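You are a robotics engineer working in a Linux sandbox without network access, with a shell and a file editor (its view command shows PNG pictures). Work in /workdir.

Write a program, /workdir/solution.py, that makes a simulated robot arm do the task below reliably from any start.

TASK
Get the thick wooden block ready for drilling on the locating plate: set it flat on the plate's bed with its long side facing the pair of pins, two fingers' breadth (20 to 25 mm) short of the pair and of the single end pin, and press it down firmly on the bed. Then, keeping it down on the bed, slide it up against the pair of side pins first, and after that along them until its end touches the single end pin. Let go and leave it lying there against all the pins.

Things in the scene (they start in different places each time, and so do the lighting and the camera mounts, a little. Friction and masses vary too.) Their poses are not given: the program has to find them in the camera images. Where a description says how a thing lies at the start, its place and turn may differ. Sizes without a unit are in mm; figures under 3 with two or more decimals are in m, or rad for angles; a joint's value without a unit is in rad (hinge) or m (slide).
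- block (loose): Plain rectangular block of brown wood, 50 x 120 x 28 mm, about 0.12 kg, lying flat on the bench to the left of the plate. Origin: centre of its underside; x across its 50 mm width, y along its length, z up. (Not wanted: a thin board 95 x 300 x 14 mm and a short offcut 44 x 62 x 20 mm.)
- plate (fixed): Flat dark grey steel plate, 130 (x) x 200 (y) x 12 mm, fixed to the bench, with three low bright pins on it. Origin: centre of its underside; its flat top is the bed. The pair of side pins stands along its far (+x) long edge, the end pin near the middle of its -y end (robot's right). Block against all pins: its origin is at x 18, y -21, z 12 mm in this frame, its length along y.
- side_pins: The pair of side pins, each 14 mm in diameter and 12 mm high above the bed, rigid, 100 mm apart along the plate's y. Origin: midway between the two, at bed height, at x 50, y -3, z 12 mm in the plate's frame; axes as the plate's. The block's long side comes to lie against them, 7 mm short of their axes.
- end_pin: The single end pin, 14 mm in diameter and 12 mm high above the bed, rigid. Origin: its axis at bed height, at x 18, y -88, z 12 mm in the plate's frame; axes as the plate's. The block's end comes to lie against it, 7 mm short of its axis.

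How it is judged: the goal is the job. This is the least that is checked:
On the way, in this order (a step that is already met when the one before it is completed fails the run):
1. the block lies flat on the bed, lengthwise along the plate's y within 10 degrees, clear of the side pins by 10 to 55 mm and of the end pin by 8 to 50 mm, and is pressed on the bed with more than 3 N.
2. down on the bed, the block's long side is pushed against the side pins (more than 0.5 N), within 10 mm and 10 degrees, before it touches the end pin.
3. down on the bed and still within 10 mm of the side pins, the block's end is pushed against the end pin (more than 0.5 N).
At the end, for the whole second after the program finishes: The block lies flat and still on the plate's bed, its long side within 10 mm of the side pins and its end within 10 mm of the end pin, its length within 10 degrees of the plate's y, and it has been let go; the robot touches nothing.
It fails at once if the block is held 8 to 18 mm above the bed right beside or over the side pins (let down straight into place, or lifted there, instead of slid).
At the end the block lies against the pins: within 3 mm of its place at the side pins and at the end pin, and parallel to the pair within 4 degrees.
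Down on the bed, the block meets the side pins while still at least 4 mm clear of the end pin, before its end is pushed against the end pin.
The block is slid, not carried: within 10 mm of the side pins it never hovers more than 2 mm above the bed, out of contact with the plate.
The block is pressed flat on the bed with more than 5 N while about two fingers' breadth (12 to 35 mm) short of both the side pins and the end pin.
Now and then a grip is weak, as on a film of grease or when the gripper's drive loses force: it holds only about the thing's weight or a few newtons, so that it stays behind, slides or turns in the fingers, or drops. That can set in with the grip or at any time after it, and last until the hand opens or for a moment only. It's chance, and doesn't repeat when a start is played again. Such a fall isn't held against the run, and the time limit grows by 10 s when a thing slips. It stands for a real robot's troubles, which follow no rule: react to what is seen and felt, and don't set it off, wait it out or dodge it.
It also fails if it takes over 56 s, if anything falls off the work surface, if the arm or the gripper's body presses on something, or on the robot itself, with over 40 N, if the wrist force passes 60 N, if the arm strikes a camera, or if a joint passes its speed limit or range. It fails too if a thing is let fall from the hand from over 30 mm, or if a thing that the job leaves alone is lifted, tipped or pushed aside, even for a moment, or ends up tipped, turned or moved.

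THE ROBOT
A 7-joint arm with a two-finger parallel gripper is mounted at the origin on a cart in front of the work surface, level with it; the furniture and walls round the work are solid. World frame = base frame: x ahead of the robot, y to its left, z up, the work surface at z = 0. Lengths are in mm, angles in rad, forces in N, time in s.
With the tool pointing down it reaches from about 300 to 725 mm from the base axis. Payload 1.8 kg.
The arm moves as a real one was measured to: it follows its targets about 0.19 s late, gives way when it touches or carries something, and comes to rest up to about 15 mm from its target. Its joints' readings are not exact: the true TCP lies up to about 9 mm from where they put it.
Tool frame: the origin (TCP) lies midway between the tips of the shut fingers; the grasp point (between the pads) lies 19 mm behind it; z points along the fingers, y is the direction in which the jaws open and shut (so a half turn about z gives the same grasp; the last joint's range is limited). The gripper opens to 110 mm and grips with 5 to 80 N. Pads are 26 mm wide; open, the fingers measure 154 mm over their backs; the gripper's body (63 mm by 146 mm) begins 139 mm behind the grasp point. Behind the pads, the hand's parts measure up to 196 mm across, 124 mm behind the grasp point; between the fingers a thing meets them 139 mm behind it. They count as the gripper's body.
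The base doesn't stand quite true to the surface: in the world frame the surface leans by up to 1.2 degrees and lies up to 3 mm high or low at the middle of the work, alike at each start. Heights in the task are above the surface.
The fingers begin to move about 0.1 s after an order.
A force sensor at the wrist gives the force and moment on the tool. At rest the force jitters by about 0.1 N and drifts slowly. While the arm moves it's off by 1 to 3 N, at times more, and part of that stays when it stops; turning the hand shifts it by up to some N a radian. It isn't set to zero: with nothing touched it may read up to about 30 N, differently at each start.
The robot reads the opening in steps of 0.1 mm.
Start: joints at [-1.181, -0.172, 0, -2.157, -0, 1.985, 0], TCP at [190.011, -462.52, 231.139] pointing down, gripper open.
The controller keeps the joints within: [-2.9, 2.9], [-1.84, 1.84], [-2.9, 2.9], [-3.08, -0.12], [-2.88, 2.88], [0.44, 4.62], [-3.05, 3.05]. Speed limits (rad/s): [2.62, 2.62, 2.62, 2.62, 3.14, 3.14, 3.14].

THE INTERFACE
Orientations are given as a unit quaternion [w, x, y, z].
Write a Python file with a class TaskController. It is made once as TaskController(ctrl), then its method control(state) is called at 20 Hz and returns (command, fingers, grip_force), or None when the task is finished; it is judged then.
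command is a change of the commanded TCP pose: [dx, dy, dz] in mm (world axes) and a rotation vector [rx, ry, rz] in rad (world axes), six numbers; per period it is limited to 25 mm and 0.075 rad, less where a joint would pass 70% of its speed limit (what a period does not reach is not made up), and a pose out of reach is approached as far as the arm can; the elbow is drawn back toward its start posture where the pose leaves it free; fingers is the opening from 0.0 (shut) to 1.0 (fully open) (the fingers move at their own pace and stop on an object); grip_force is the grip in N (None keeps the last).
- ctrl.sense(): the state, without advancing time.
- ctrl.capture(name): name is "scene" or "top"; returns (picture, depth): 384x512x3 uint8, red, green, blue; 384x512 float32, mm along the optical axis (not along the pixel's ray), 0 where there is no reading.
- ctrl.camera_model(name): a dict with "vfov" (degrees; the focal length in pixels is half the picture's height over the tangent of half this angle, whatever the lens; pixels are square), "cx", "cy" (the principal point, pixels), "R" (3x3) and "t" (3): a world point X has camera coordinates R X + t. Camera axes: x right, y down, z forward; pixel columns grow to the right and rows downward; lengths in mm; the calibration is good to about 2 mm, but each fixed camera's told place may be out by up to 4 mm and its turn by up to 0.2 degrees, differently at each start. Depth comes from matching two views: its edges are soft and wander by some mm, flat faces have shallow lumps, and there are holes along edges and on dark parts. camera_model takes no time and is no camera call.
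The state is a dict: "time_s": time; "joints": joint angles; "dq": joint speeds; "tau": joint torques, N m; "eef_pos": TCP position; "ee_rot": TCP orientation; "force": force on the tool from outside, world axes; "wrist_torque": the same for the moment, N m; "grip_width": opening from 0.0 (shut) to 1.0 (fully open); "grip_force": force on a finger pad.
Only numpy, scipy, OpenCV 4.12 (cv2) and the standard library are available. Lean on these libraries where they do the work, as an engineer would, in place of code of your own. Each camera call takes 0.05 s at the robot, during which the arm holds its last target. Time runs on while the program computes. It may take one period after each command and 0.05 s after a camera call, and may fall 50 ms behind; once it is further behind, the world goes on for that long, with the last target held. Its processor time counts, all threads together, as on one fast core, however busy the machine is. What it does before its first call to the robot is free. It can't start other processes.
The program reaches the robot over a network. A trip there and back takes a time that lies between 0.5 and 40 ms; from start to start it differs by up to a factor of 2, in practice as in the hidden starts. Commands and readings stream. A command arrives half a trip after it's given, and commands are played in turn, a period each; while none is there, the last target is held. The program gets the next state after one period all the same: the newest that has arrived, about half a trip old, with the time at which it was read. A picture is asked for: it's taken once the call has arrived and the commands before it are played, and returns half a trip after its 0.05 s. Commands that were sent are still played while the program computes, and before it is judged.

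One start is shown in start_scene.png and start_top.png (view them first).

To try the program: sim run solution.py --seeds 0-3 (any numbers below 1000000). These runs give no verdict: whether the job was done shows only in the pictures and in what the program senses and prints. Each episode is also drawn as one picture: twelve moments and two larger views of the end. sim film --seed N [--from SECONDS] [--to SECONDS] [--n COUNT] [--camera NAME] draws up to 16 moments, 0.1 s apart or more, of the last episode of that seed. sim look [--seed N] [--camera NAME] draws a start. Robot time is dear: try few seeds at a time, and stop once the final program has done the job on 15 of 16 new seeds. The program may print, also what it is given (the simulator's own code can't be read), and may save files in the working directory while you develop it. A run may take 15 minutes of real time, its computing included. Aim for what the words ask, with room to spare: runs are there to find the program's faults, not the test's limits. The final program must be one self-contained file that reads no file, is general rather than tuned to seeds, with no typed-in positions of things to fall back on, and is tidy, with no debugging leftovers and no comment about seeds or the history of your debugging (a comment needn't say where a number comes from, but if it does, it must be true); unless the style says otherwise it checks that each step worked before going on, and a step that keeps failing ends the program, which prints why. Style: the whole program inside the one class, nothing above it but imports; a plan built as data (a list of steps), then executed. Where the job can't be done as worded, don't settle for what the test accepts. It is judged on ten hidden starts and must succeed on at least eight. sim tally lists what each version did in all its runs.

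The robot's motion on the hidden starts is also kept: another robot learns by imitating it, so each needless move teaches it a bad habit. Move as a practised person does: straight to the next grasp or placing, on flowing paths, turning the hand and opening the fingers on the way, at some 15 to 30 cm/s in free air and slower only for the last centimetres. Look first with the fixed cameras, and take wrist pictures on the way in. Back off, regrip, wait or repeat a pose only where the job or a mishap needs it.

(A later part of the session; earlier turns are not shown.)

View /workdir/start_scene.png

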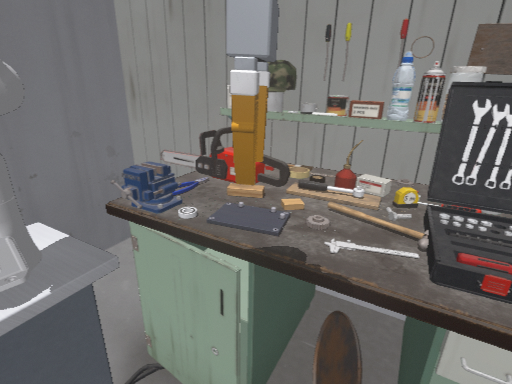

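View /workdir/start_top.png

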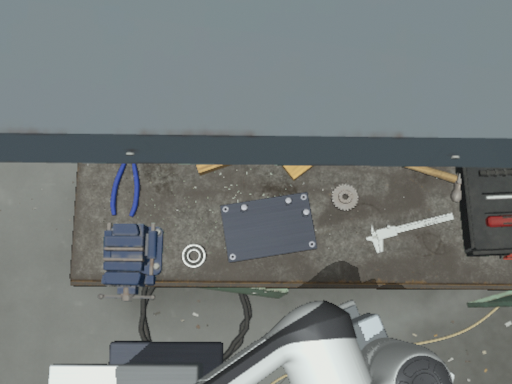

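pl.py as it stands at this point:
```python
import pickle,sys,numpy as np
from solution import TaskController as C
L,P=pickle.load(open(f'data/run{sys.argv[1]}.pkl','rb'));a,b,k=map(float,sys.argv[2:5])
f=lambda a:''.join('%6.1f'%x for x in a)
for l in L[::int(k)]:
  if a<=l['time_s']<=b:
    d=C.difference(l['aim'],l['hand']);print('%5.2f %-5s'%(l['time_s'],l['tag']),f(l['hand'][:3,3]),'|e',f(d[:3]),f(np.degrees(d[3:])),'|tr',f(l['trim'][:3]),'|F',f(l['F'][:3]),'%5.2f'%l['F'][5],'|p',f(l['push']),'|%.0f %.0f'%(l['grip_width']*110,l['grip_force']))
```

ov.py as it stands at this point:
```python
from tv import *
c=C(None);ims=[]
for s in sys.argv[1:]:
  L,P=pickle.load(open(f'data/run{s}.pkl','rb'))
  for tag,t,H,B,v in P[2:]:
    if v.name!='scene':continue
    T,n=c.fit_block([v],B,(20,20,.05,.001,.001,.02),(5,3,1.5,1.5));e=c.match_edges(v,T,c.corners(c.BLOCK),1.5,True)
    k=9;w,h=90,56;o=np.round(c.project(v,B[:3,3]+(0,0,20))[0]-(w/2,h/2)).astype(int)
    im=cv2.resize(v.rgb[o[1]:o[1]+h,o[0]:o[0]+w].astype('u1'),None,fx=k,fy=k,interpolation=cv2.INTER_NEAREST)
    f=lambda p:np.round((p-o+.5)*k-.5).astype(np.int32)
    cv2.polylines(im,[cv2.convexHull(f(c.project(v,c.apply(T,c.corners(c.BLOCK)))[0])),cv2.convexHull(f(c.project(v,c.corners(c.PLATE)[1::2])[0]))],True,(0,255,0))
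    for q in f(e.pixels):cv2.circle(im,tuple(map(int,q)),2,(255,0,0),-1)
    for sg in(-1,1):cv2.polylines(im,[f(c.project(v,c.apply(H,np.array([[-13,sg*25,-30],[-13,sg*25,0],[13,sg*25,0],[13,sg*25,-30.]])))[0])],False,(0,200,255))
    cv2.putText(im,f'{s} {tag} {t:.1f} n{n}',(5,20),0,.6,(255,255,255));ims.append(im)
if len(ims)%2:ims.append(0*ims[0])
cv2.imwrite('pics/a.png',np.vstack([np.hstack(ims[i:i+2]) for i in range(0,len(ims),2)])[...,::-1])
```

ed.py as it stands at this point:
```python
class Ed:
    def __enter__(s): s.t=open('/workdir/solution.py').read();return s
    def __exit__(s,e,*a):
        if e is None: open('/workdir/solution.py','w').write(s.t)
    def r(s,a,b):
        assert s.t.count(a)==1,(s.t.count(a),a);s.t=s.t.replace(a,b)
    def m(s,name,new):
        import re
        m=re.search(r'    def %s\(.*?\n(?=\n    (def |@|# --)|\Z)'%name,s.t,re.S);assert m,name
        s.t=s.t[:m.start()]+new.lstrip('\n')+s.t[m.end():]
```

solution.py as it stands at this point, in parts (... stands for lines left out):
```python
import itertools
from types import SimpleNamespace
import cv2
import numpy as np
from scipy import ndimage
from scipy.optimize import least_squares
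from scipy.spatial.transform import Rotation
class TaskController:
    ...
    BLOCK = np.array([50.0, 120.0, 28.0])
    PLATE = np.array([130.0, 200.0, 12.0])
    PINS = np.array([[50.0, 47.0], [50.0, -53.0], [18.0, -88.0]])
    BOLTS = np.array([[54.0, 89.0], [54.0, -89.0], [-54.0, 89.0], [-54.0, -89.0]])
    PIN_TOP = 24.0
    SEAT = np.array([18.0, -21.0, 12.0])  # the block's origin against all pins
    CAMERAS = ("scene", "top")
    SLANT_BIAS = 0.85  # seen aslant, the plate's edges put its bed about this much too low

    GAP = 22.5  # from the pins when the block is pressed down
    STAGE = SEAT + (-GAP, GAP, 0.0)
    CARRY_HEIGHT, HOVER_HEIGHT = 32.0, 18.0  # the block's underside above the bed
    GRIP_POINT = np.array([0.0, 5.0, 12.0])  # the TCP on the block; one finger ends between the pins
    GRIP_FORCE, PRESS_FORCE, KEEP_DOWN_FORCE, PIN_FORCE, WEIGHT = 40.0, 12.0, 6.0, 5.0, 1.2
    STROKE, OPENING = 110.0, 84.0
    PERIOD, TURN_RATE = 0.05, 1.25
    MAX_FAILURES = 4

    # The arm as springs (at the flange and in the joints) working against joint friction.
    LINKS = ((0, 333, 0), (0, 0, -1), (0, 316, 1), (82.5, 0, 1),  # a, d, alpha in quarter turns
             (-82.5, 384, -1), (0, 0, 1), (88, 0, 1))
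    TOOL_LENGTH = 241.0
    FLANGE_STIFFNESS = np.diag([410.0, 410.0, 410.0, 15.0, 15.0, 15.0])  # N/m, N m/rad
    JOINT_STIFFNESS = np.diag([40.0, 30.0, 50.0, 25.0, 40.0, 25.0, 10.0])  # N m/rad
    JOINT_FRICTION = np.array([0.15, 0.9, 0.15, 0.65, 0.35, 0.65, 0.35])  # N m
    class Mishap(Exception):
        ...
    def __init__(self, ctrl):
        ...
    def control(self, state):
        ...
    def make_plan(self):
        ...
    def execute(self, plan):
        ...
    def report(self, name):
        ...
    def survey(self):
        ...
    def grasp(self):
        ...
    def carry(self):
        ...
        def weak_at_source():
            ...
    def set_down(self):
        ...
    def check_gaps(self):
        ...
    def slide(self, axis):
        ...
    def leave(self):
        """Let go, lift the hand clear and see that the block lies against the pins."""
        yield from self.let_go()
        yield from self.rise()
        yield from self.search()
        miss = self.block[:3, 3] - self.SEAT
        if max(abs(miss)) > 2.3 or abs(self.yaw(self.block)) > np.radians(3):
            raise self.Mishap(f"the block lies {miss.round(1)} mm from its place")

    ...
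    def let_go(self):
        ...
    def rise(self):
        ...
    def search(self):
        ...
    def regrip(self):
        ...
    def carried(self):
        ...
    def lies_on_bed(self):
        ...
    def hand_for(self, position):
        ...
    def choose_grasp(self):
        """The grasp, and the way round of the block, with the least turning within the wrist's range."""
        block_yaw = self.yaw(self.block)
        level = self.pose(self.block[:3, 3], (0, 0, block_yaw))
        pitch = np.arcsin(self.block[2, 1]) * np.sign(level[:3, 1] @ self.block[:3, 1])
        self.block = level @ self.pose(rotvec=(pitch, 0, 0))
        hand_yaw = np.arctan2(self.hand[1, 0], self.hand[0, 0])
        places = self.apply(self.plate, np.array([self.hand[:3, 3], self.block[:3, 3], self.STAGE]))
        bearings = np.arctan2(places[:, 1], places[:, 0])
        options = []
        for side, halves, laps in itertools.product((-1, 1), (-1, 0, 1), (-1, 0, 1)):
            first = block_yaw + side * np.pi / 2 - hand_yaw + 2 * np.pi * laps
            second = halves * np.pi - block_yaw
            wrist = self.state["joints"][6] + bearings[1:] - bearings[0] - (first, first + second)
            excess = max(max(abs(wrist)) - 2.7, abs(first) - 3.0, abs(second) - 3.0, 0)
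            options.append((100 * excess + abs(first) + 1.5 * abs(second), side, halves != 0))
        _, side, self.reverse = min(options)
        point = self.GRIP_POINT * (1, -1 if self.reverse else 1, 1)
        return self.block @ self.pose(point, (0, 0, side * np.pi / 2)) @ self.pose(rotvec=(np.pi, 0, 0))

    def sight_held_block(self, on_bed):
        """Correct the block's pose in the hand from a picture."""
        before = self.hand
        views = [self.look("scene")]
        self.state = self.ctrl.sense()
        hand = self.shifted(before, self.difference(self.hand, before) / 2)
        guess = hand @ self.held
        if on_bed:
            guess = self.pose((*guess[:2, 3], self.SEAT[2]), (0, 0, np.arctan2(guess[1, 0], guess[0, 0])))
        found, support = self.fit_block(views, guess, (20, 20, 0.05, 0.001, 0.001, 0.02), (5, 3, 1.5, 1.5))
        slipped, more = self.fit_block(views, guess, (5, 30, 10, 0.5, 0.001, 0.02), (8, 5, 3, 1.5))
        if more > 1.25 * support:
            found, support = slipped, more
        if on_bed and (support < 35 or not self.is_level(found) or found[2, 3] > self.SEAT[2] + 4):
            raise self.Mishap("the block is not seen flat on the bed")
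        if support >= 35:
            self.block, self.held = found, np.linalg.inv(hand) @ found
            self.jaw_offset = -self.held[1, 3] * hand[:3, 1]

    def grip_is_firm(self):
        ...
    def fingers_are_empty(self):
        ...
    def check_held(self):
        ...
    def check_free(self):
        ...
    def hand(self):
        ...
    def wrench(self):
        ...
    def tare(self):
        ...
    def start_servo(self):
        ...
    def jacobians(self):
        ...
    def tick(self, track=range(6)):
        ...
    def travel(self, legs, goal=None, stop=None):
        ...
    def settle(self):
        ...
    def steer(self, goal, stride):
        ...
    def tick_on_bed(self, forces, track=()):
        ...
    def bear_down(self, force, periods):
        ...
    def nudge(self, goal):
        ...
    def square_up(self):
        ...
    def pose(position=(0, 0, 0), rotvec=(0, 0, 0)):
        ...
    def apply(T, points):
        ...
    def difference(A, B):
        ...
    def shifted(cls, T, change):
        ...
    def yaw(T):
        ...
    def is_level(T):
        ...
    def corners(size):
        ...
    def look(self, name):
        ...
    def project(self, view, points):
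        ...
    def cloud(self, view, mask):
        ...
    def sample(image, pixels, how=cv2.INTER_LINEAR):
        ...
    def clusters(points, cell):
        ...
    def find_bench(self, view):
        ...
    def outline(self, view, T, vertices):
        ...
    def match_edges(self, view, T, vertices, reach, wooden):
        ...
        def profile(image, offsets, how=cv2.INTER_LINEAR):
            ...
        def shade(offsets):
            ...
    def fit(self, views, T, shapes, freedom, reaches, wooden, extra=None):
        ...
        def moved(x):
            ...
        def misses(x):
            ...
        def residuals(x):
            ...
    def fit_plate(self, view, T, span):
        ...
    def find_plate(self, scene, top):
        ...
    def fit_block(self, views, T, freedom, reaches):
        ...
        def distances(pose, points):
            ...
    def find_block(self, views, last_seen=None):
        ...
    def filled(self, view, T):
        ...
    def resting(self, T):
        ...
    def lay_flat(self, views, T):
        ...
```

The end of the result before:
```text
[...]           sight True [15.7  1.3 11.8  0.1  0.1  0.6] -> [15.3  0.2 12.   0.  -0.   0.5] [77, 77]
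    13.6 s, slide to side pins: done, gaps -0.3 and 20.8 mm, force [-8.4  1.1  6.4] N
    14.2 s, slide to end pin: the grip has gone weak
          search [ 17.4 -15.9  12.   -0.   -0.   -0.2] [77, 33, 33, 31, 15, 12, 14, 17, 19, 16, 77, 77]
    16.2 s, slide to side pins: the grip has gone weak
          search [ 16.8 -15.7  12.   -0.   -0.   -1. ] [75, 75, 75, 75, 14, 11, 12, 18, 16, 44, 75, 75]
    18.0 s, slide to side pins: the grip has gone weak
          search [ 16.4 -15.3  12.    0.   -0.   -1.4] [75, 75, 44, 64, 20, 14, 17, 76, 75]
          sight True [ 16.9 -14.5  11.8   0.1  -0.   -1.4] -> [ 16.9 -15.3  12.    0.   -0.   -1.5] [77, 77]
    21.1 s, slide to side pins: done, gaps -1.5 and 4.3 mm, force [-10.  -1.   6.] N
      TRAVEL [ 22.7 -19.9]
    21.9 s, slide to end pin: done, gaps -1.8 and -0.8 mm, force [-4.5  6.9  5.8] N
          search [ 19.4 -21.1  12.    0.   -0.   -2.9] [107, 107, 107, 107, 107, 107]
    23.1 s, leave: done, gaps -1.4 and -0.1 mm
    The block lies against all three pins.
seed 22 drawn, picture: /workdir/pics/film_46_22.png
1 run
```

```bash
cd /workdir; python3 pl.py 22 15.6 16.5 1; echo; python3 pl.py 22 17.5 18.3 1; echo; python3 pl.py 22 19.3 22.6 2; python3 ov.py 22; python3 -c "
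import cv2;a=cv2.imread('pics/a.png');cv2.imwrite('pics/a.png',a[-1008:])"
```

View /workdir/pics/a.png

```text
15.62 end     20.5  -8.1  23.5 |e   -1.5  -2.8   0.5   -0.3   0.1  -0.2 |tr   -5.5   0.1   0.6 |F    1.0  -0.0  -1.6  0.04 |p    0.0   0.0   0.0 |84 0
15.68 end     20.2  -8.5  23.5 |e   -1.1  -2.4   0.5   -0.2   0.1  -0.1 |tr   -5.5   0.1   0.6 |F    0.0  -0.2  -0.1  0.01 |p    0.0   0.0   0.0 |84 0
15.72 end     19.8  -8.8  23.5 |e   -0.8  -2.0   0.5   -0.2   0.0  -0.1 |tr   -5.5   0.1   0.6 |F    0.1  -0.1   0.0  0.01 |p    0.0   0.0   0.0 |84 0
15.78 end     19.5  -9.2  23.5 |e   -0.4  -1.7   0.5   -0.2   0.0  -0.1 |tr   -5.5   0.1   0.6 |F    0.2   0.1  -0.1  0.01 |p    0.0   0.0   0.0 |84 0
15.82 end     19.3  -9.3  23.5 |e   -0.3  -1.5   0.5   -0.2   0.0  -0.0 |tr   -5.5   0.1   0.6 |F    0.0  -0.3  -0.0  0.01 |p    0.0   0.0   0.0 |79 0
15.88 end     19.4  -9.3  23.5 |e   -0.3  -1.5   0.5   -0.2   0.0  -0.0 |tr   -5.5   0.1   0.6 |F    0.1   0.1   0.1  0.00 |p    0.0   0.0   0.0 |64 0
15.93 end     19.4  -9.3  23.5 |e   -0.3  -1.5   0.5   -0.2   0.0  -0.0 |tr   -5.5   0.1   0.6 |F   -0.0  -0.0   1.2  0.03 |p    0.0   0.0  -1.0 |48 41
15.97 end     19.4  -9.4  23.5 |e   -0.3  -1.5   0.5   -0.2   0.0  -0.0 |tr   -5.5   0.1   0.6 |F    0.1  -0.3   0.2 -0.01 |p    0.0   0.0  -2.1 |48 40
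16.02 end     19.3  -9.4  23.5 |e   -0.3  -1.5   0.5   -0.2   0.0  -0.0 |tr   -5.5   0.1   0.6 |F    0.1  -0.1   0.7  0.00 |p    0.0   0.0  -3.2 |48 40
16.07 end     19.3  -9.4  23.5 |e   -0.3  -1.5   0.5   -0.2   0.0  -0.0 |tr   -5.5   0.1   0.6 |F    0.0  -0.1   0.5  0.01 |p    0.0   0.0  -4.3 |48 40
16.12 end     19.3  -9.3  23.4 |e   -0.2  -1.5   0.6   -0.2   0.0  -0.0 |tr   -5.5   0.1   0.6 |F    0.4  -0.1   1.3  0.02 |p    0.0   0.0  -5.2 |48 22
16.18 end     19.2  -9.3  23.2 |e    0.0   0.0   0.0    0.0   0.0   0.0 |tr   -5.5   0.1   0.6 |F    0.2  -0.2   1.1  0.01 |p    0.0   0.0   0.0 |49 6
16.23 end     19.0  -9.0  22.5 |e    0.3  -0.2   0.7   -0.0  -0.0   0.0 |tr   -5.5   0.1   0.6 |F    0.8  -0.3   0.8  0.02 |p    0.0   0.0   0.0 |49 4
16.27 end     18.6  -8.6  21.4 |e    0.7  -0.6   1.8   -0.1  -0.1   0.0 |tr   -5.5   0.1   0.6 |F    0.6  -0.3   3.7  0.01 |p    0.0   0.0   0.0 |50 6
16.32 end     18.6  -8.6  21.4 |e    0.7  -0.6   1.8   -0.1  -0.1   0.0 |tr   -5.5   0.1   0.6 |F    0.1  -0.1   3.1  0.01 |p    0.0   0.0   0.0 |50 4
16.38 end     18.8  -8.9  22.0 |e    0.4  -0.4   1.2   -0.1  -0.1   0.0 |tr   -5.5   0.1   0.6 |F    0.5   0.0   1.1  0.01 |p    0.0   0.0   0.0 |50 4
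16.43 end     18.9  -8.9  22.2 |e    0.3  -0.3   1.0   -0.1  -0.1  -0.0 |tr   -5.5   0.1   0.7 |F    0.3   0.1  -1.4  0.00 |p    0.0   0.0   0.0 |54 0

17.53 end     19.2  -9.4  23.3 |e   -0.7  -1.3   0.7   -0.2  -0.0  -0.1 |tr   -5.4  -0.7   1.9 |F   -0.1  -0.0   0.0 -0.01 |p    0.0   0.0   0.0 |84 0
17.58 end     19.2  -9.5  23.6 |e   -0.7  -1.2   0.4   -0.2  -0.0  -0.1 |tr   -5.4  -0.7   1.9 |F    0.1  -0.1   0.0  0.01 |p    0.0   0.0   0.0 |84 0
17.63 end     19.2  -9.6  23.7 |e   -0.7  -1.1   0.3   -0.1  -0.0  -0.0 |tr   -5.4  -0.7   1.9 |F    0.3  -0.3   0.1  0.01 |p    0.0   0.0   0.0 |84 0
17.68 end     19.2  -9.6  23.8 |e   -0.7  -1.0   0.2   -0.1  -0.0  -0.0 |tr   -5.4  -0.7   1.9 |F    0.2  -0.1   0.1  0.00 |p    0.0   0.0   0.0 |79 0
17.73 end     19.2  -9.7  23.8 |e   -0.7  -1.0   0.2   -0.1  -0.0  -0.0 |tr   -5.4  -0.7   1.9 |F    0.3   0.1   0.2  0.00 |p    0.0   0.0   0.0 |64 0
17.78 end     19.2  -9.7  23.8 |e   -0.7  -1.0   0.2   -0.1  -0.0   0.0 |tr   -5.4  -0.7   1.9 |F    0.4  -0.0   0.3 -0.00 |p    0.0   0.0  -1.1 |48 41
17.83 end     19.2  -9.7  23.8 |e   -0.7  -1.0   0.2   -0.1  -0.0   0.0 |tr   -5.4  -0.7   1.9 |F    0.3   0.0   0.4  0.01 |p    0.0   0.0  -2.3 |47 40
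17.88 end     19.2  -9.7  23.8 |e   -0.7  -1.0   0.2   -0.1  -0.0   0.0 |tr   -5.4  -0.7   1.9 |F    0.3  -0.1   0.2 -0.00 |p    0.0   0.0  -3.4 |47 40
17.93 end     19.2  -9.6  23.7 |e   -0.6  -1.0   0.3   -0.1  -0.0   0.0 |tr   -5.4  -0.7   1.9 |F    0.4  -0.2   0.9 -0.00 |p    0.0   0.0  -4.4 |47 40
17.98 end     19.1  -9.6  23.7 |e    0.0   0.0   0.0    0.0   0.0   0.0 |tr   -5.4  -0.7   1.9 |F    0.5  -0.4   1.8  0.01 |p    0.0   0.0   0.0 |48 19
18.03 end     19.0  -9.5  23.6 |e    0.1  -0.1   0.1   -0.0  -0.0  -0.0 |tr   -5.4  -0.7   1.9 |F    0.7  -0.4   1.7  0.01 |p    0.0   0.0   0.0 |49 14
18.08 end     18.7  -9.2  23.2 |e    0.4  -0.4   0.5   -0.0  -0.0   0.0 |tr   -5.4  -0.7   1.9 |F   -0.1  -0.2   1.5  0.01 |p    0.0   0.0   0.0 |49 13
18.13 end     18.6  -9.1  23.1 |e    0.5  -0.5   0.6   -0.1  -0.1   0.0 |tr   -5.4  -0.7   1.9 |F   -0.0   0.2  -0.2  0.01 |p    0.0   0.0   0.0 |49 13
18.18 end     18.6  -9.1  23.1 |e    0.5  -0.5   0.6   -0.1  -0.1   0.0 |tr   -5.4  -0.7   1.9 |F    0.0  -0.2  -0.1  0.01 |p    0.0   0.0   0.0 |49 13
18.23 end     18.6  -9.1  23.1 |e    0.5  -0.5   0.6   -0.1  -0.1  -0.0 |tr   -5.3  -0.8   2.0 |F    0.0   0.1  -0.3 -0.01 |p    0.0   0.0   0.0 |54 0

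19.32 end     19.1  -9.5  24.5 |e   -0.9  -0.7  -0.5   -0.1   0.0  -0.0 |tr   -5.0  -1.6   2.6 |F   -0.3   0.1  -0.0 -0.00 |p    0.0   0.0   0.0 |84 0
19.42 end     19.1  -9.6  24.7 |e   -0.9  -0.7  -0.7   -0.1   0.0   0.0 |tr   -5.0  -1.6   2.6 |F   -0.2   0.2  -0.1 -0.00 |p    0.0   0.0   0.0 |79 0
19.52 end     18.9  -9.6  24.6 |e   -0.8  -0.7  -0.6   -0.1   0.0   0.0 |tr   -5.0  -1.6   2.6 |F   -0.9   0.3   0.8  0.05 |p    0.0   0.0  -1.0 |48 41
19.62 end     18.8  -9.6  24.6 |e   -0.7  -0.6  -0.6   -0.1  -0.0   0.0 |tr   -5.0  -1.6   2.6 |F   -0.0   0.2  -0.0  0.01 |p    0.0   0.0  -3.5 |47 40
19.72 end     18.7  -9.6  24.5 |e   -0.6  -0.7  -0.5   -0.1  -0.0   0.0 |tr   -5.0  -1.6   2.6 |F    0.3  -0.2   1.9  0.01 |p    0.0   0.0  -5.3 |47 40
19.82 end     18.7  -9.5  24.4 |e   -0.5  -0.7  -0.4   -0.1  -0.0   0.0 |tr   -5.0  -1.6   2.6 |F    0.4  -0.1   4.0  0.03 |p    0.0   0.0  -6.2 |47 40
19.98 side    18.6  -9.5  24.4 |e    1.4  -0.7  -0.4   -0.1  -0.0   0.0 |tr   -5.0  -1.7   2.6 |F    0.3   0.1   5.6  0.03 |p    1.5   0.0  -6.4 |47 40
20.08 side    18.7  -9.5  24.4 |e    1.4  -0.8  -0.4   -0.1  -0.0   0.0 |tr   -5.0  -1.9   2.6 |F    0.1  -0.3   5.8  0.03 |p    2.7   0.0  -6.5 |47 40
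20.18 side    18.7  -9.5  24.4 |e    1.3  -0.8  -0.4   -0.1  -0.0   0.0 |tr   -5.0  -2.0   2.6 |F   -0.8  -0.1   4.8  0.04 |p    3.9   0.0  -6.9 |47 40
20.28 side    18.8  -9.4  24.4 |e    1.2  -0.8  -0.4   -0.1   0.0   0.0 |tr   -5.0  -2.2   2.6 |F   -1.3  -0.6   4.3  0.02 |p    5.1   0.0  -7.5 |47 40
20.38 side    19.0  -9.4  24.5 |e    1.1  -0.9  -0.5   -0.1   0.0   0.0 |tr   -5.0  -2.3   2.6 |F   -2.1  -0.9   4.4  0.05 |p    6.3   0.0  -8.2 |47 40
20.48 side    19.2  -9.4  24.5 |e    0.9  -0.9  -0.5   -0.1   0.0   0.0 |tr   -5.0  -2.5   2.6 |F   -3.4  -0.7   5.0  0.09 |p    7.5   0.0  -8.7 |47 40
20.58 side    19.3  -9.4  24.5 |e    0.7  -0.9  -0.5   -0.1   0.0   0.0 |tr   -5.0  -2.7   2.6 |F   -4.4  -0.8   5.6  0.15 |p    8.7   0.0  -8.9 |47 40
20.68 side    19.6  -9.4  24.5 |e    0.5  -0.8  -0.5   -0.0   0.0  -0.0 |tr   -5.0  -2.9   2.6 |F   -5.5  -0.7   5.9  0.20 |p    9.9   0.0  -8.9 |47 40
20.78 side    19.8  -9.6  24.5 |e    0.2  -0.7  -0.5   -0.0   0.0  -0.1 |tr   -5.0  -3.0   2.6 |F   -6.6  -1.0   5.7  0.27 |p   11.1   0.0  -9.0 |47 40
20.88 side    20.2  -9.9  24.5 |e   -0.1  -0.4  -0.5    0.0   0.0  -0.1 |tr   -5.0  -3.1   2.6 |F   -7.6  -1.2   5.5  0.30 |p   12.3   0.0  -9.2 |47 40
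20.98 side    20.9 -10.6  24.6 |e   -0.9   0.4  -0.6    0.1   0.1  -0.1 |tr   -5.0  -3.1   2.6 |F   -9.1  -1.2   6.9  0.11 |p   13.5   0.0  -9.2 |47 40
21.08 side    21.1 -10.8  24.6 |e   -1.0   0.6  -0.6    0.1   0.1  -0.1 |tr   -5.0  -3.0   2.6 |F   -9.8  -1.5   6.3  0.04 |p   14.7   0.0  -9.2 |47 40
21.18 end     21.2 -10.9  24.6 |e   -1.2  -2.5  -0.6    0.1   0.1  -0.0 |tr   -5.0  -3.0   2.6 |F  -10.6  -1.4   5.9  0.06 |p   12.6  -1.5  -9.2 |47 40
21.28 end     21.3 -11.1  24.6 |e   -1.3  -4.2  -0.6    0.1   0.1  -0.1 |tr   -5.0  -3.0   2.6 |F  -10.7   0.3   6.4 -0.04 |p   10.2  -1.5  -9.1 |47 40
21.38 end     21.4 -12.0  24.6 |e   -1.3  -3.4  -0.6    0.1   0.1  -0.3 |tr   -5.0  -3.0   2.6 |F   -9.4   3.2   8.7 -0.26 |p    8.3  -2.7  -8.1 |47 40
21.48 end     21.2 -12.4  24.6 |e   -1.2  -3.0  -0.6    0.1   0.1  -0.6 |tr   -5.0  -3.0   2.6 |F   -7.3   3.6   7.7 -0.25 |p    7.2  -3.9  -7.4 |47 40
21.58 end     21.3 -13.3  24.6 |e   -1.2  -2.1  -0.6    0.2   0.1  -0.6 |tr   -5.0  -3.0   2.6 |F   -5.6   2.7   5.6 -0.18 |p    6.7  -5.1  -7.3 |47 40
21.68 end     21.5 -15.1  24.7 |e   -1.4  -0.3  -0.7    0.2   0.2  -0.4 |tr   -5.0  -3.0   2.6 |F   -4.8   2.5   4.6 -0.15 |p    6.7  -6.3  -7.8 |47 40
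21.78 end     21.5 -15.9  24.7 |e   -1.5   0.5  -0.7    0.2   0.2  -0.2 |tr   -5.0  -3.0   2.6 |F   -4.6   6.4   6.7 -0.04 |p    6.9  -7.5  -7.2 |47 40
21.88 leave   21.6 -15.9  24.7 |e    0.0   0.0   0.0    0.0   0.0   0.0 |tr   -5.0  -3.0   2.6 |F   -4.5   6.9   5.8 -0.02 |p    0.0   0.0   0.0 |47 40
21.98 leave   21.7 -16.0  24.8 |e   -0.1   0.1  -0.0    0.0   0.0   0.1 |tr   -5.0  -3.0   2.6 |F   -4.6   7.9   5.5 -0.03 |p    0.0   0.0   0.0 |47 40
22.08 leave   21.4 -15.7  24.7 |e    0.2  -0.3   0.0   -0.0  -0.0   0.1 |tr   -5.0  -3.0   2.6 |F   -1.4   3.5   2.5 -0.04 |p    0.0   0.0   0.0 |47 40
22.18 leave   21.4 -15.8  24.8 |e    0.2  -0.2   0.4   -0.0  -0.0   0.1 |tr   -5.0  -3.0   2.6 |F    0.5  -0.4   0.3  0.00 |p    0.0   0.0   0.0 |67 0
22.28 leave   21.3 -15.8  24.8 |e    0.3  -0.1   3.0   -0.0  -0.0   0.1 |tr   -4.9  -3.1   2.6 |F   -0.2   0.2  -0.0  0.01 |p    0.0   0.0   0.0 |82 0
22.38 leave   21.4 -15.9  24.9 |e    0.2  -0.1  10.1   -0.0  -0.0   0.1 |tr   -4.9  -3.1   2.6 |F    0.1   0.3  -0.2  0.00 |p    0.0   0.0   0.0 |84 0
22.48 leave   21.8 -16.2  26.0 |e   -0.2   0.3  21.4    0.0   0.0   0.1 |tr   -4.9  -3.0   2.7 |F   -0.3   0.2  -0.5  0.00 |p    0.0   0.0   0.0 |84 0
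22.58 leave   22.5 -16.7  29.8 |e   -0.9   0.8  32.1    0.1   0.2   0.1 |tr   -4.9  -3.0   2.9 |F    0.0   0.3  -0.6 -0.01 |p    0.0   0.0   0.0 |84 0
```

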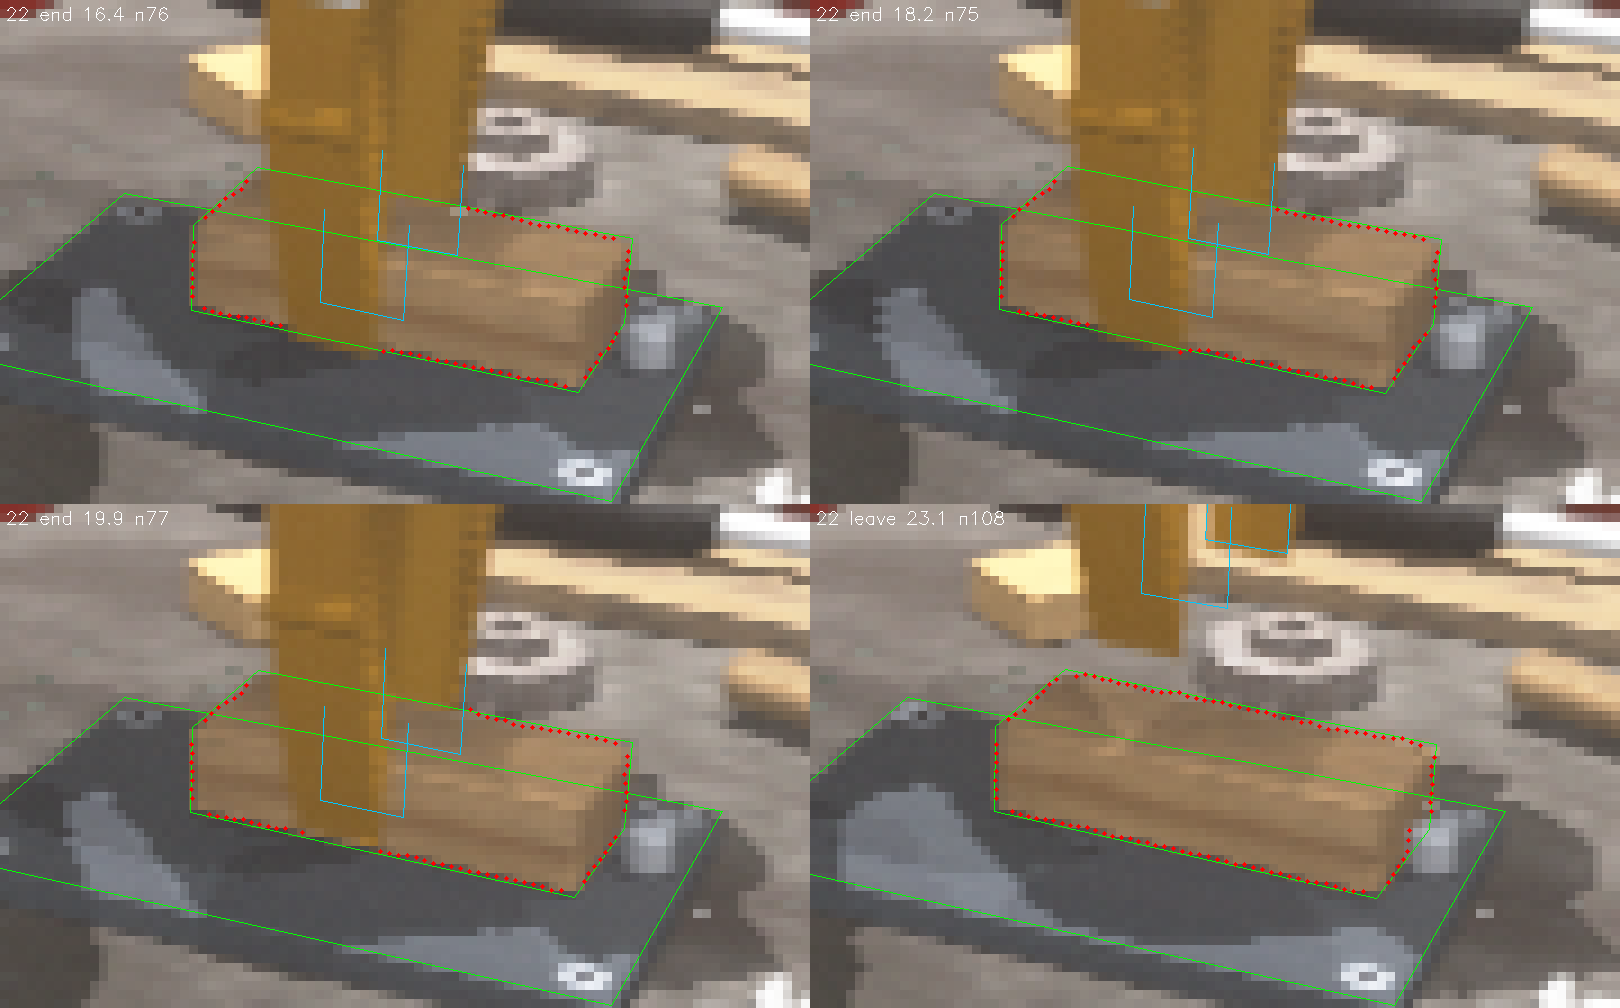

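```bash
cd /workdir; python3 - <<'E'
from ed import Ed
with Ed() as e:
    e.r("[0.0, 5.0, 12.0]","[0.0, 5.0, 13.0]")
    e.r("block_yaw = self.yaw(self.block)\n","block_yaw = 0.0 if self.lies_on_bed() else self.yaw(self.block)  # on the bed the jaws square it\n")
    e.r("(20, 20, 0.05, 0.001, 0.001, 0.02)","(20, 20, 0.05, 0.001, 0.001, 0.008)")
    e.r('''        miss = self.block[:3, 3] - self.SEAT
        if max(abs(miss)) > 2.3 or abs(self.yaw(self.block)) > np.radians(3):
''','''        miss = self.block[:3, 3] - self.SEAT
        if max(-miss[0], miss[1]) > 2.2 or max(abs(miss)) > 4 or abs(self.yaw(self.block)) > np.radians(4):
''')
E
sim run solution.py --seeds 100-107 > f1.txt; grep -v -e printed -e 'survey: done' -e 'grasp: done' -e 'carry: done' f1.txt | sed 's/(forces smoothed.*limit)//'
```

```text
seed 100: ran (13.12 s, 0.33 s of it while the program computed)
  peaks : {'wrist_N': 11.05, 'joint_speed': 0.43}
    7.3 s, set down: done, gaps 22.3 and 22.0 mm, force [-0.6  0.6  3.8] N
    7.4 s, check gaps: done, gaps 23.2 and 21.0 mm, force [-0.9  0.7  4.6] N
    8.0 s, press: done, gaps 23.3 and 21.2 mm, force [-0.9  0.5 12.1] N
    9.1 s, slide to side pins: done, gaps -1.2 and 21.3 mm, force [-5.8  0.2  5.9] N
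    10.4 s, slide to end pin: done, gaps -1.5 and -0.1 mm, force [-5.2  6.9  5.8] N
    11.6 s, leave: done, gaps -0.7 and 0.3 mm
    The block lies against all three pins.
seed 101: ran (13.12 s, 0.63 s of it while the program computed)
  peaks : {'wrist_N': 10.91, 'joint_speed': 0.29}
    7.4 s, set down: done, gaps 21.6 and 22.9 mm, force [-1.2  0.8  5.4] N
    7.5 s, check gaps: done, gaps 22.5 and 21.9 mm, force [-0.1  0.5  4. ] N
    8.1 s, press: done, gaps 22.5 and 22.0 mm, force [-1.3  1.  12.1] N
    9.0 s, slide to side pins: done, gaps 0.3 and 21.8 mm, force [-5.6 -0.3  6.9] N
    10.3 s, slide to end pin: done, gaps -0.8 and -0.7 mm, force [-4.9  6.6  5.8] N
    11.5 s, leave: done, gaps -0.5 and -0.1 mm
    The block lies against all three pins.
seed 102: ran (13.15 s, 0.62 s of it while the program computed)
  peaks : {'wrist_N': 10.78, 'joint_speed': 0.21}
    7.3 s, set down: done, gaps 22.6 and 22.1 mm, force [-0.6  0.7  4.5] N
    7.4 s, check gaps: done, gaps 22.6 and 21.6 mm, force [0.2 0.2 3.5] N
    8.0 s, press: done, gaps 22.8 and 21.7 mm, force [-0.9  1.1 12. ] N
    9.0 s, slide to side pins: done, gaps -0.9 and 22.2 mm, force [-5.4 -0.4  6.8] N
    10.2 s, slide to end pin: done, gaps -1.2 and -0.0 mm, force [-4.8  6.3  5.5] N
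    11.4 s, leave: done, gaps -0.5 and 0.6 mm
    The block lies against all three pins.
seed 103: ran (12.92 s, 0.65 s of it while the program computed)
  peaks : {'wrist_N': 10.94, 'joint_speed': 0.37}
    7.1 s, set down: done, gaps 23.0 and 23.0 mm, force [-0.5  0.4  4.6] N
    7.2 s, check gaps: done, gaps 22.8 and 22.5 mm, force [-0.2  0.1  3.3] N
    7.8 s, press: done, gaps 22.8 and 22.7 mm, force [-0.5  0.9 12.4] N
    8.9 s, slide to side pins: done, gaps -0.7 and 21.8 mm, force [-5.5  0.6  5.9] N
    10.1 s, slide to end pin: done, gaps -1.2 and -0.5 mm, force [-5.   6.5  6.1] N
    11.3 s, leave: done, gaps -0.1 and -0.0 mm
    The block lies against all three pins.
seed 104: ran (12.43 s, 0.33 s of it while the program computed)
  peaks : {'wrist_N': 10.44, 'joint_speed': 0.17}
    6.6 s, set down: done, gaps 23.4 and 23.1 mm, force [-1.7  1.2  8.1] N
    6.8 s, check gaps: done, gaps 24.1 and 21.6 mm, force [-0.1 -0.1  2.5] N
    7.4 s, press: done, gaps 24.2 and 21.7 mm, force [-1.8  0.7 12. ] N
    8.4 s, slide to side pins: done, gaps -0.7 and 21.1 mm, force [-5.9 -0.7  6.4] N
    9.7 s, slide to end pin: done, gaps -1.0 and -0.6 mm, force [-5.3  6.8  5.4] N
    10.9 s, leave: done, gaps -0.1 and -0.2 mm
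    The block lies against all three pins.
seed 105: ran (12.45 s, 0.53 s of it while the program computed)
  peaks : {'wrist_N': 10.69, 'joint_speed': 0.52}
    6.6 s, set down: done, gaps 22.6 and 23.7 mm, force [-0.6  0.4  3.1] N
    6.7 s, check gaps: done, gaps 21.3 and 23.3 mm, force [ 0.2 -0.2  3.2] N
    7.3 s, press: done, gaps 21.5 and 23.4 mm, force [-0.   0.5 12. ] N
    8.4 s, slide to side pins: done, gaps -0.3 and 21.8 mm, force [-5.3  0.2  5.9] N
    9.5 s, slide to end pin: done, gaps -1.4 and 0.0 mm, force [-4.5  6.9  5.8] N
    10.7 s, leave: done, gaps 0.0 and 0.4 mm
    The block lies against all three pins.
seed 106: ran (14.4 s, 0.53 s of it while the program computed)
  peaks : {'wrist_N': 10.8, 'joint_speed': 0.31}
    7.2 s, set down: done, gaps 22.1 and 24.2 mm, force [-0.5  0.9  4. ] N
    8.7 s, check gaps: done, gaps 22.0 and 21.5 mm, force [-0.   0.4  2.6] N
    9.4 s, press: done, gaps 22.3 and 21.7 mm, force [ 1.  -0.5 11.8] N
    10.5 s, slide to side pins: done, gaps -0.4 and 22.4 mm, force [-5.   0.4  6.5] N
    11.7 s, slide to end pin: done, gaps -0.9 and -0.4 mm, force [-5.   6.5  5.9] N
    12.9 s, leave: done, gaps -0.3 and 0.4 mm
    The block lies against all three pins.
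seed 107: ran (12.76 s, 0.33 s of it while the program computed)
  peaks : {'wrist_N': 10.7, 'joint_speed': 0.35}
    7.0 s, set down: done, gaps 23.3 and 23.1 mm, force [-1.2  0.7  4.5] N
    7.1 s, check gaps: done, gaps 23.3 and 22.2 mm, force [-0.6  0.3  3.2] N
    7.6 s, press: done, gaps 23.4 and 22.4 mm, force [-1.1  1.5 12. ] N
    8.8 s, slide to side pins: done, gaps -1.7 and 21.2 mm, force [-6.1 -0.3  5.8] N
    10.0 s, slide to end pin: done, gaps -1.9 and 0.0 mm, force [-4.9  6.9  6.2] N
    11.2 s, leave: done, gaps -0.6 and 0.5 mm
    The block lies against all three pins.
seed 100 drawn, picture: /workdir/pics/film_54_100.png
seed 101 drawn, picture: /workdir/pics/film_54_101.png
seed 102 drawn, picture: /workdir/pics/film_54_102.png
seed 103 drawn, picture: /workdir/pics/film_54_103.png
seed 104 drawn, picture: /workdir/pics/film_54_104.png
seed 105 drawn, picture: /workdir/pics/film_54_105.png
seed 106 drawn, picture: /workdir/pics/film_54_106.png
seed 107 drawn, picture: /workdir/pics/film_54_107.png
8 run
```

```bash
cd /workdir; sim run solution.py --seeds 108-115 > f2.txt; grep -v -e printed -e 'survey: done' -e 'grasp: done' -e 'carry: done' -e 'down: done' -e 'gaps: done' -e drawn f2.txt | sed 's/(forces smoothed.*limit)//'
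python3 - <<'E'
import re,cv2,numpy as np
F=re.findall(r'picture: (\S+)',open('f1.txt').read()+open('f2.txt').read());T=[]
for f in F:
    im=cv2.imread(f);a=cv2.resize(im[88:148,80:215],(405,180),interpolation=cv2.INTER_CUBIC);b=cv2.resize(im[675+176:675+296,600+160:600+430],(405,180),interpolation=cv2.INTER_CUBIC)
    t=cv2.convertScaleAbs(np.hstack([a,b]),alpha=1.6);cv2.putText(t,f[-7:-4],(4,16),0,.6,(0,255,255));T.append(t)
cv2.imwrite('pics/a.png',np.vstack([np.hstack(T[i:i+2]) for i in range(0,16,2)]))
E
sim tally | tail -8
```

View /workdir/pics/a.png

```text
seed 108: ran (13.5 s, 0.48 s of it while the program computed)
  peaks : {'wrist_N': 11.3, 'joint_speed': 0.33}
    8.3 s, press: done, gaps 23.7 and 22.8 mm, force [-1.4  0.5 12.2] N
    9.3 s, slide to side pins: done, gaps -0.6 and 20.9 mm, force [-5.6 -0.5  6.5] N
    10.6 s, slide to end pin: done, gaps -0.8 and -0.2 mm, force [-4.9  6.7  5.7] N
    11.8 s, leave: done, gaps -0.1 and 0.1 mm
    The block lies against all three pins.
seed 109: ran (13.17 s, 0.34 s of it while the program computed)
  peaks : {'wrist_N': 10.25, 'joint_speed': 0.44}
    8.1 s, press: done, gaps 21.9 and 22.8 mm, force [-0.3 -0.1 12.1] N
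    9.2 s, slide to side pins: done, gaps -1.1 and 22.8 mm, force [-5.1  0.1  6.1] N
    10.4 s, slide to end pin: done, gaps -1.6 and 0.0 mm, force [-5.1  6.7  5.4] N
    11.6 s, leave: done, gaps -0.4 and 0.1 mm
    The block lies against all three pins.
seed 110: ran (13.44 s, 0.64 s of it while the program computed)
  peaks : {'wrist_N': 10.17, 'joint_speed': 0.45}
    8.2 s, press: done, gaps 21.8 and 22.7 mm, force [-0.8  0.4 12.1] N
    9.3 s, slide to side pins: done, gaps -1.3 and 22.7 mm, force [-5.8  0.7  5.8] N
    10.6 s, slide to end pin: done, gaps -1.5 and -0.8 mm, force [-5.1  7.   6. ] N
    11.8 s, leave: done, gaps -0.6 and -0.4 mm
    The block lies against all three pins.
seed 111: ran (12.37 s, 0.35 s of it while the program computed)
  peaks : {'wrist_N': 11.28, 'joint_speed': 0.32}
    7.5 s, press: done, gaps 21.1 and 23.3 mm, force [-1.   1.2 12.5] N
    8.5 s, slide to side pins: done, gaps 0.9 and 21.2 mm, force [-5.5  0.6  6.1] N
    9.7 s, slide to end pin: done, gaps 0.7 and -0.5 mm, force [-5.3  6.6  5.9] N
    10.8 s, leave: done, gaps 1.0 and 0.1 mm
    The block lies against all three pins.
seed 112: ran (13.39 s, 0.35 s of it while the program computed)
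  peaks : {'wrist_N': 10.77, 'joint_speed': 0.32}
    8.3 s, press: done, gaps 22.2 and 23.0 mm, force [-0.4 -0.3 12. ] N
    9.4 s, slide to side pins: done, gaps -1.0 and 21.9 mm, force [-5.4  0.1  6. ] N
    10.7 s, slide to end pin: done, gaps -2.0 and 0.1 mm, force [-4.8  6.4  5.8] N
    11.8 s, leave: done, gaps -0.9 and -0.2 mm
    The block lies against all three pins.
seed 113: ran (12.5 s, 0.62 s of it while the program computed)
  peaks : {'wrist_N': 10.42, 'joint_speed': 0.23}
    7.4 s, press: done, gaps 22.0 and 22.7 mm, force [-1.   0.9 12.1] N
    8.4 s, slide to side pins: done, gaps 0.1 and 21.1 mm, force [-5.5 -0.2  6.4] N
    9.6 s, slide to end pin: done, gaps -0.6 and -0.6 mm, force [-4.7  6.1  5.8] N
    10.8 s, leave: done, gaps -0.2 and 0.2 mm
    The block lies against all three pins.
seed 114: ran (15.86 s, 0.74 s of it while the program computed)
  peaks : {'wrist_N': 10.76, 'joint_speed': 0.32}
    10.5 s, press: done, gaps 19.9 and 23.5 mm, force [-0.7  0.8 12.1] N
    11.5 s, slide to side pins: done, gaps -0.2 and 21.7 mm, force [-5.3  0.1  6.4] N
    12.9 s, slide to end pin: done, gaps -0.4 and -1.1 mm, force [-4.9  7.2  6. ] N
    14.1 s, leave: done, gaps 0.1 and -0.1 mm
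    The block lies against all three pins.
seed 115: ran (12.92 s, 0.79 s of it while the program computed)
  peaks : {'wrist_N': 11.41, 'joint_speed': 0.33}
    7.7 s, press: done, gaps 22.9 and 21.7 mm, force [-0.9  1.2 13. ] N
    8.8 s, slide to side pins: done, gaps -0.5 and 20.8 mm, force [-5.1 -0.   5.8] N
    10.0 s, slide to end pin: done, gaps -1.3 and -0.4 mm, force [-5.1  7.   5.8] N
    11.2 s, leave: done, gaps -0.3 and -0.2 mm
    The block lies against all three pins.
8 run
version 5, dbg.py: 4 runs, on seeds 2-5; peak wrist force 11 N, highest fall 0 mm, largest shift of a thing to be left alone 0 mm
version 6, dbg.py: 7 runs, on seeds 0,6-11; peak wrist force 12 N, highest fall 0 mm, largest shift of a thing to be left alone 0 mm
version 7, dbg.py: 4 runs, on seeds 12-15; peak wrist force 12 N, highest fall 23 mm, largest shift of a thing to be left alone 0 mm
version 8, dbg.py: 1 runs, on seeds 12; peak wrist force 12 N, highest fall 14 mm, largest shift of a thing to be left alone 0 mm
version 9, dbg.py: 6 runs, on seeds 16-21; peak wrist force 12 N, highest fall 0 mm, largest shift of a thing to be left alone 0 mm
version 10, dbg.py: 1 runs, on seeds 18; peak wrist force 11 N, highest fall 0 mm, largest shift of a thing to be left alone 0 mm
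version 11, dbg.py: 1 runs, on seeds 22; peak wrist force 13 N, highest fall 0 mm, largest shift of a thing to be left alone 0 mm
version 12, solution.py as it stands: 16 runs, on seeds 100-115; peak wrist force 11 N, highest fall 0 mm, largest shift of a thing to be left alone 0 mm
```

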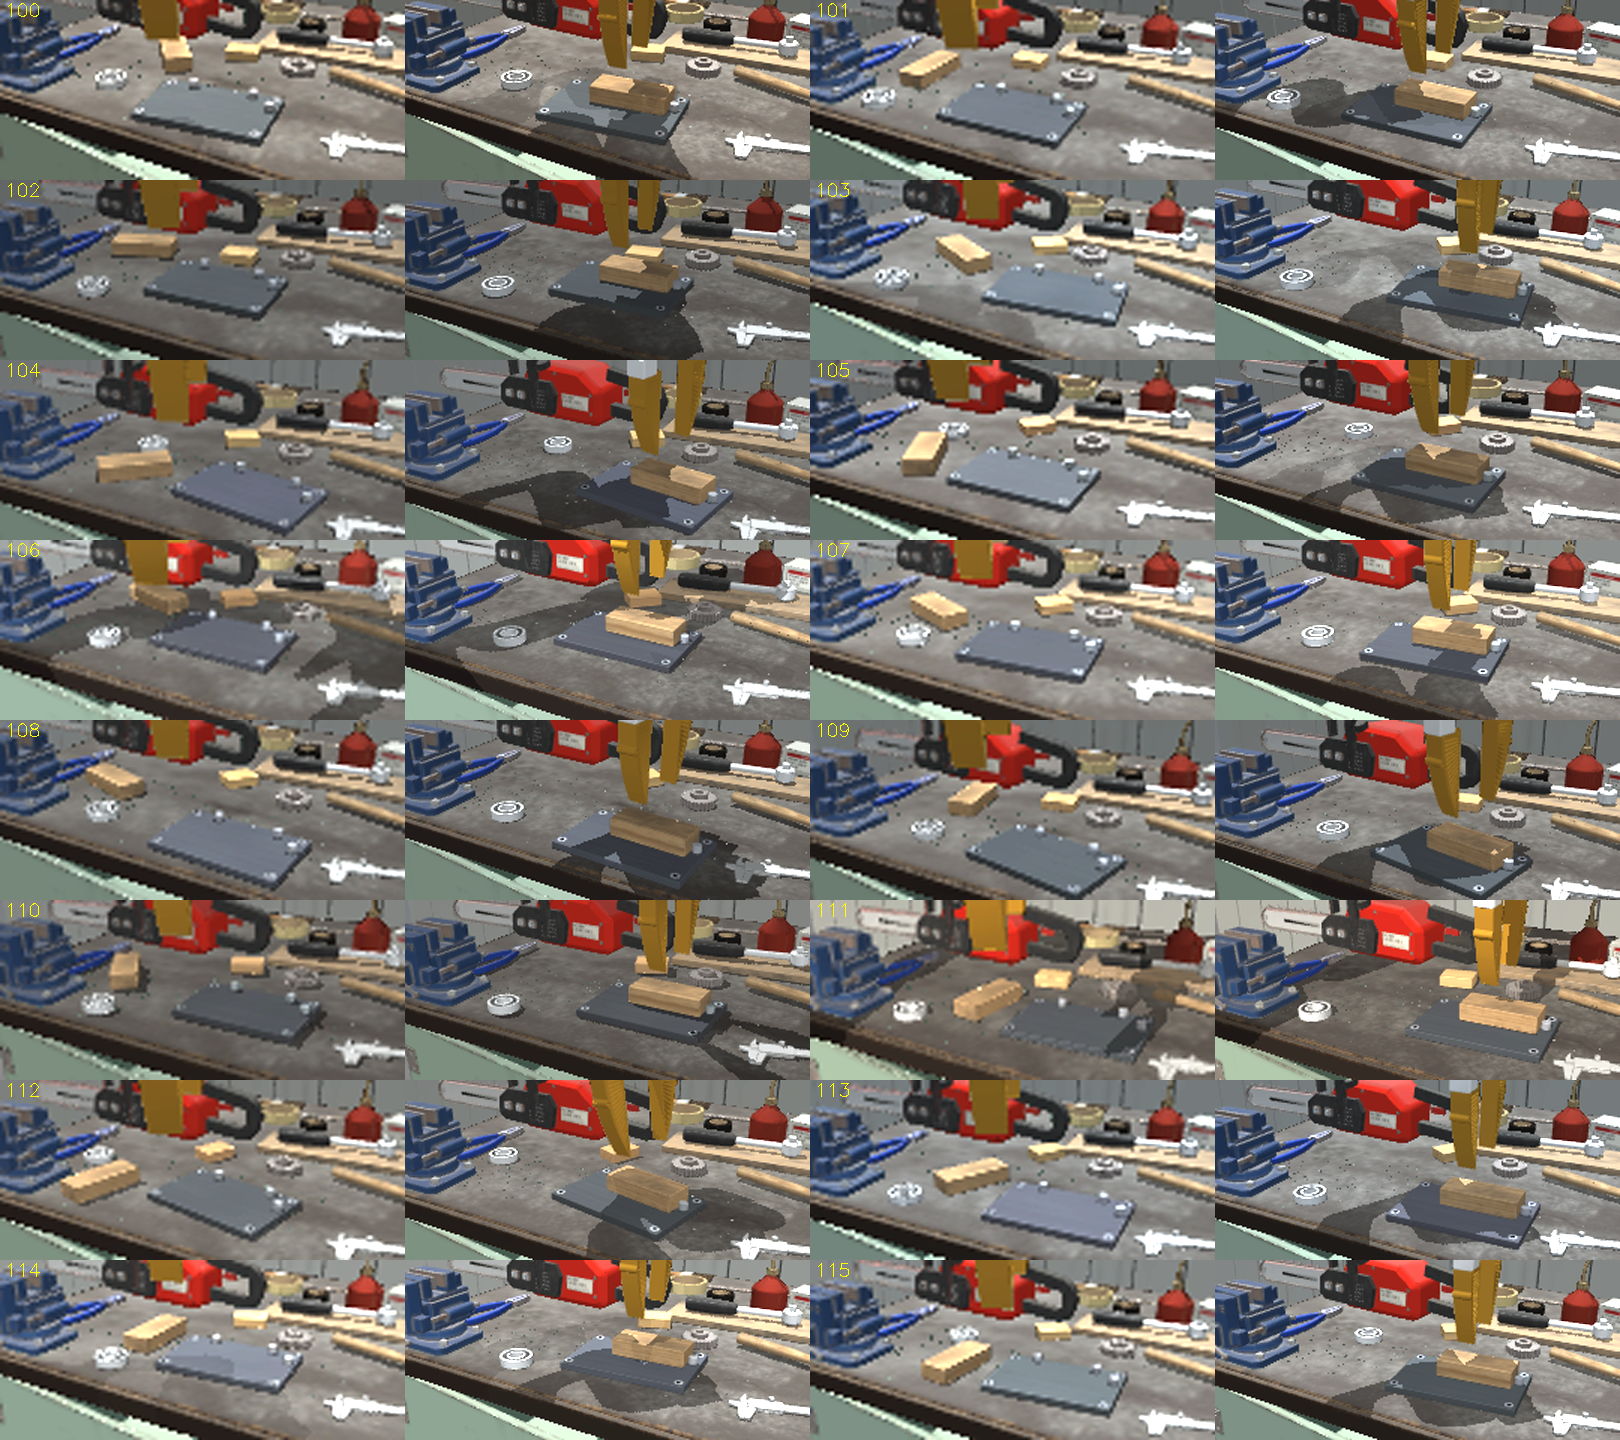

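```bash
cd /workdir; grep -A8 'seed 114: ran' f2.txt | tail -4; echo "mishap lines: $(cat f1.txt f2.txt | grep -E '^ +[0-9.]+ s,' | grep -vc ': done')"; grep -nE 'seed|pickle|open\(|debug' solution.py; grep -nE '^[^ ]' solution.py; sim tally | head -5
```

```text
    6.0 s, carry: done, gaps 25.2 and 23.4 mm, force [-0.2 -1.6 -1.2] N
    7.2 s, set down: done, gaps 21.8 and 22.3 mm, force [-0.4  0.3  3.5] N
    9.7 s, check gaps: done, gaps 21.5 and 21.7 mm, force [-0.4 -0.1  2.2] N
    10.5 s, press: done, gaps 19.9 and 23.5 mm, force [-0.7  0.8 12.1] N
mishap lines: 0
1:import itertools
2:from types import SimpleNamespace
4:import cv2
5:import numpy as np
6:from scipy import ndimage
7:from scipy.optimize import least_squares
8:from scipy.spatial.transform import Rotation
11:class TaskController:
version 1, probe.py: 6 runs, on seeds 0-5; peak wrist force 0 N, highest fall 0 mm, largest shift of a thing to be left alone 0 mm
version 2, probe.py: 14 runs, on seeds 6-19; peak wrist force 0 N, highest fall 0 mm, largest shift of a thing to be left alone 0 mm
version 3, ident.py: 1 runs, on seeds 0; peak wrist force 31 N, highest fall 0 mm, largest shift of a thing to be left alone 0 mm
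version 4, dbg.py: 1 runs, on seeds 1; peak wrist force 10 N, highest fall 0 mm, largest shift of a thing to be left alone 0 mm
version 5, dbg.py: 4 runs, on seeds 2-5; peak wrist force 11 N, highest fall 0 mm, largest shift of a thing to be left alone 0 mm
```

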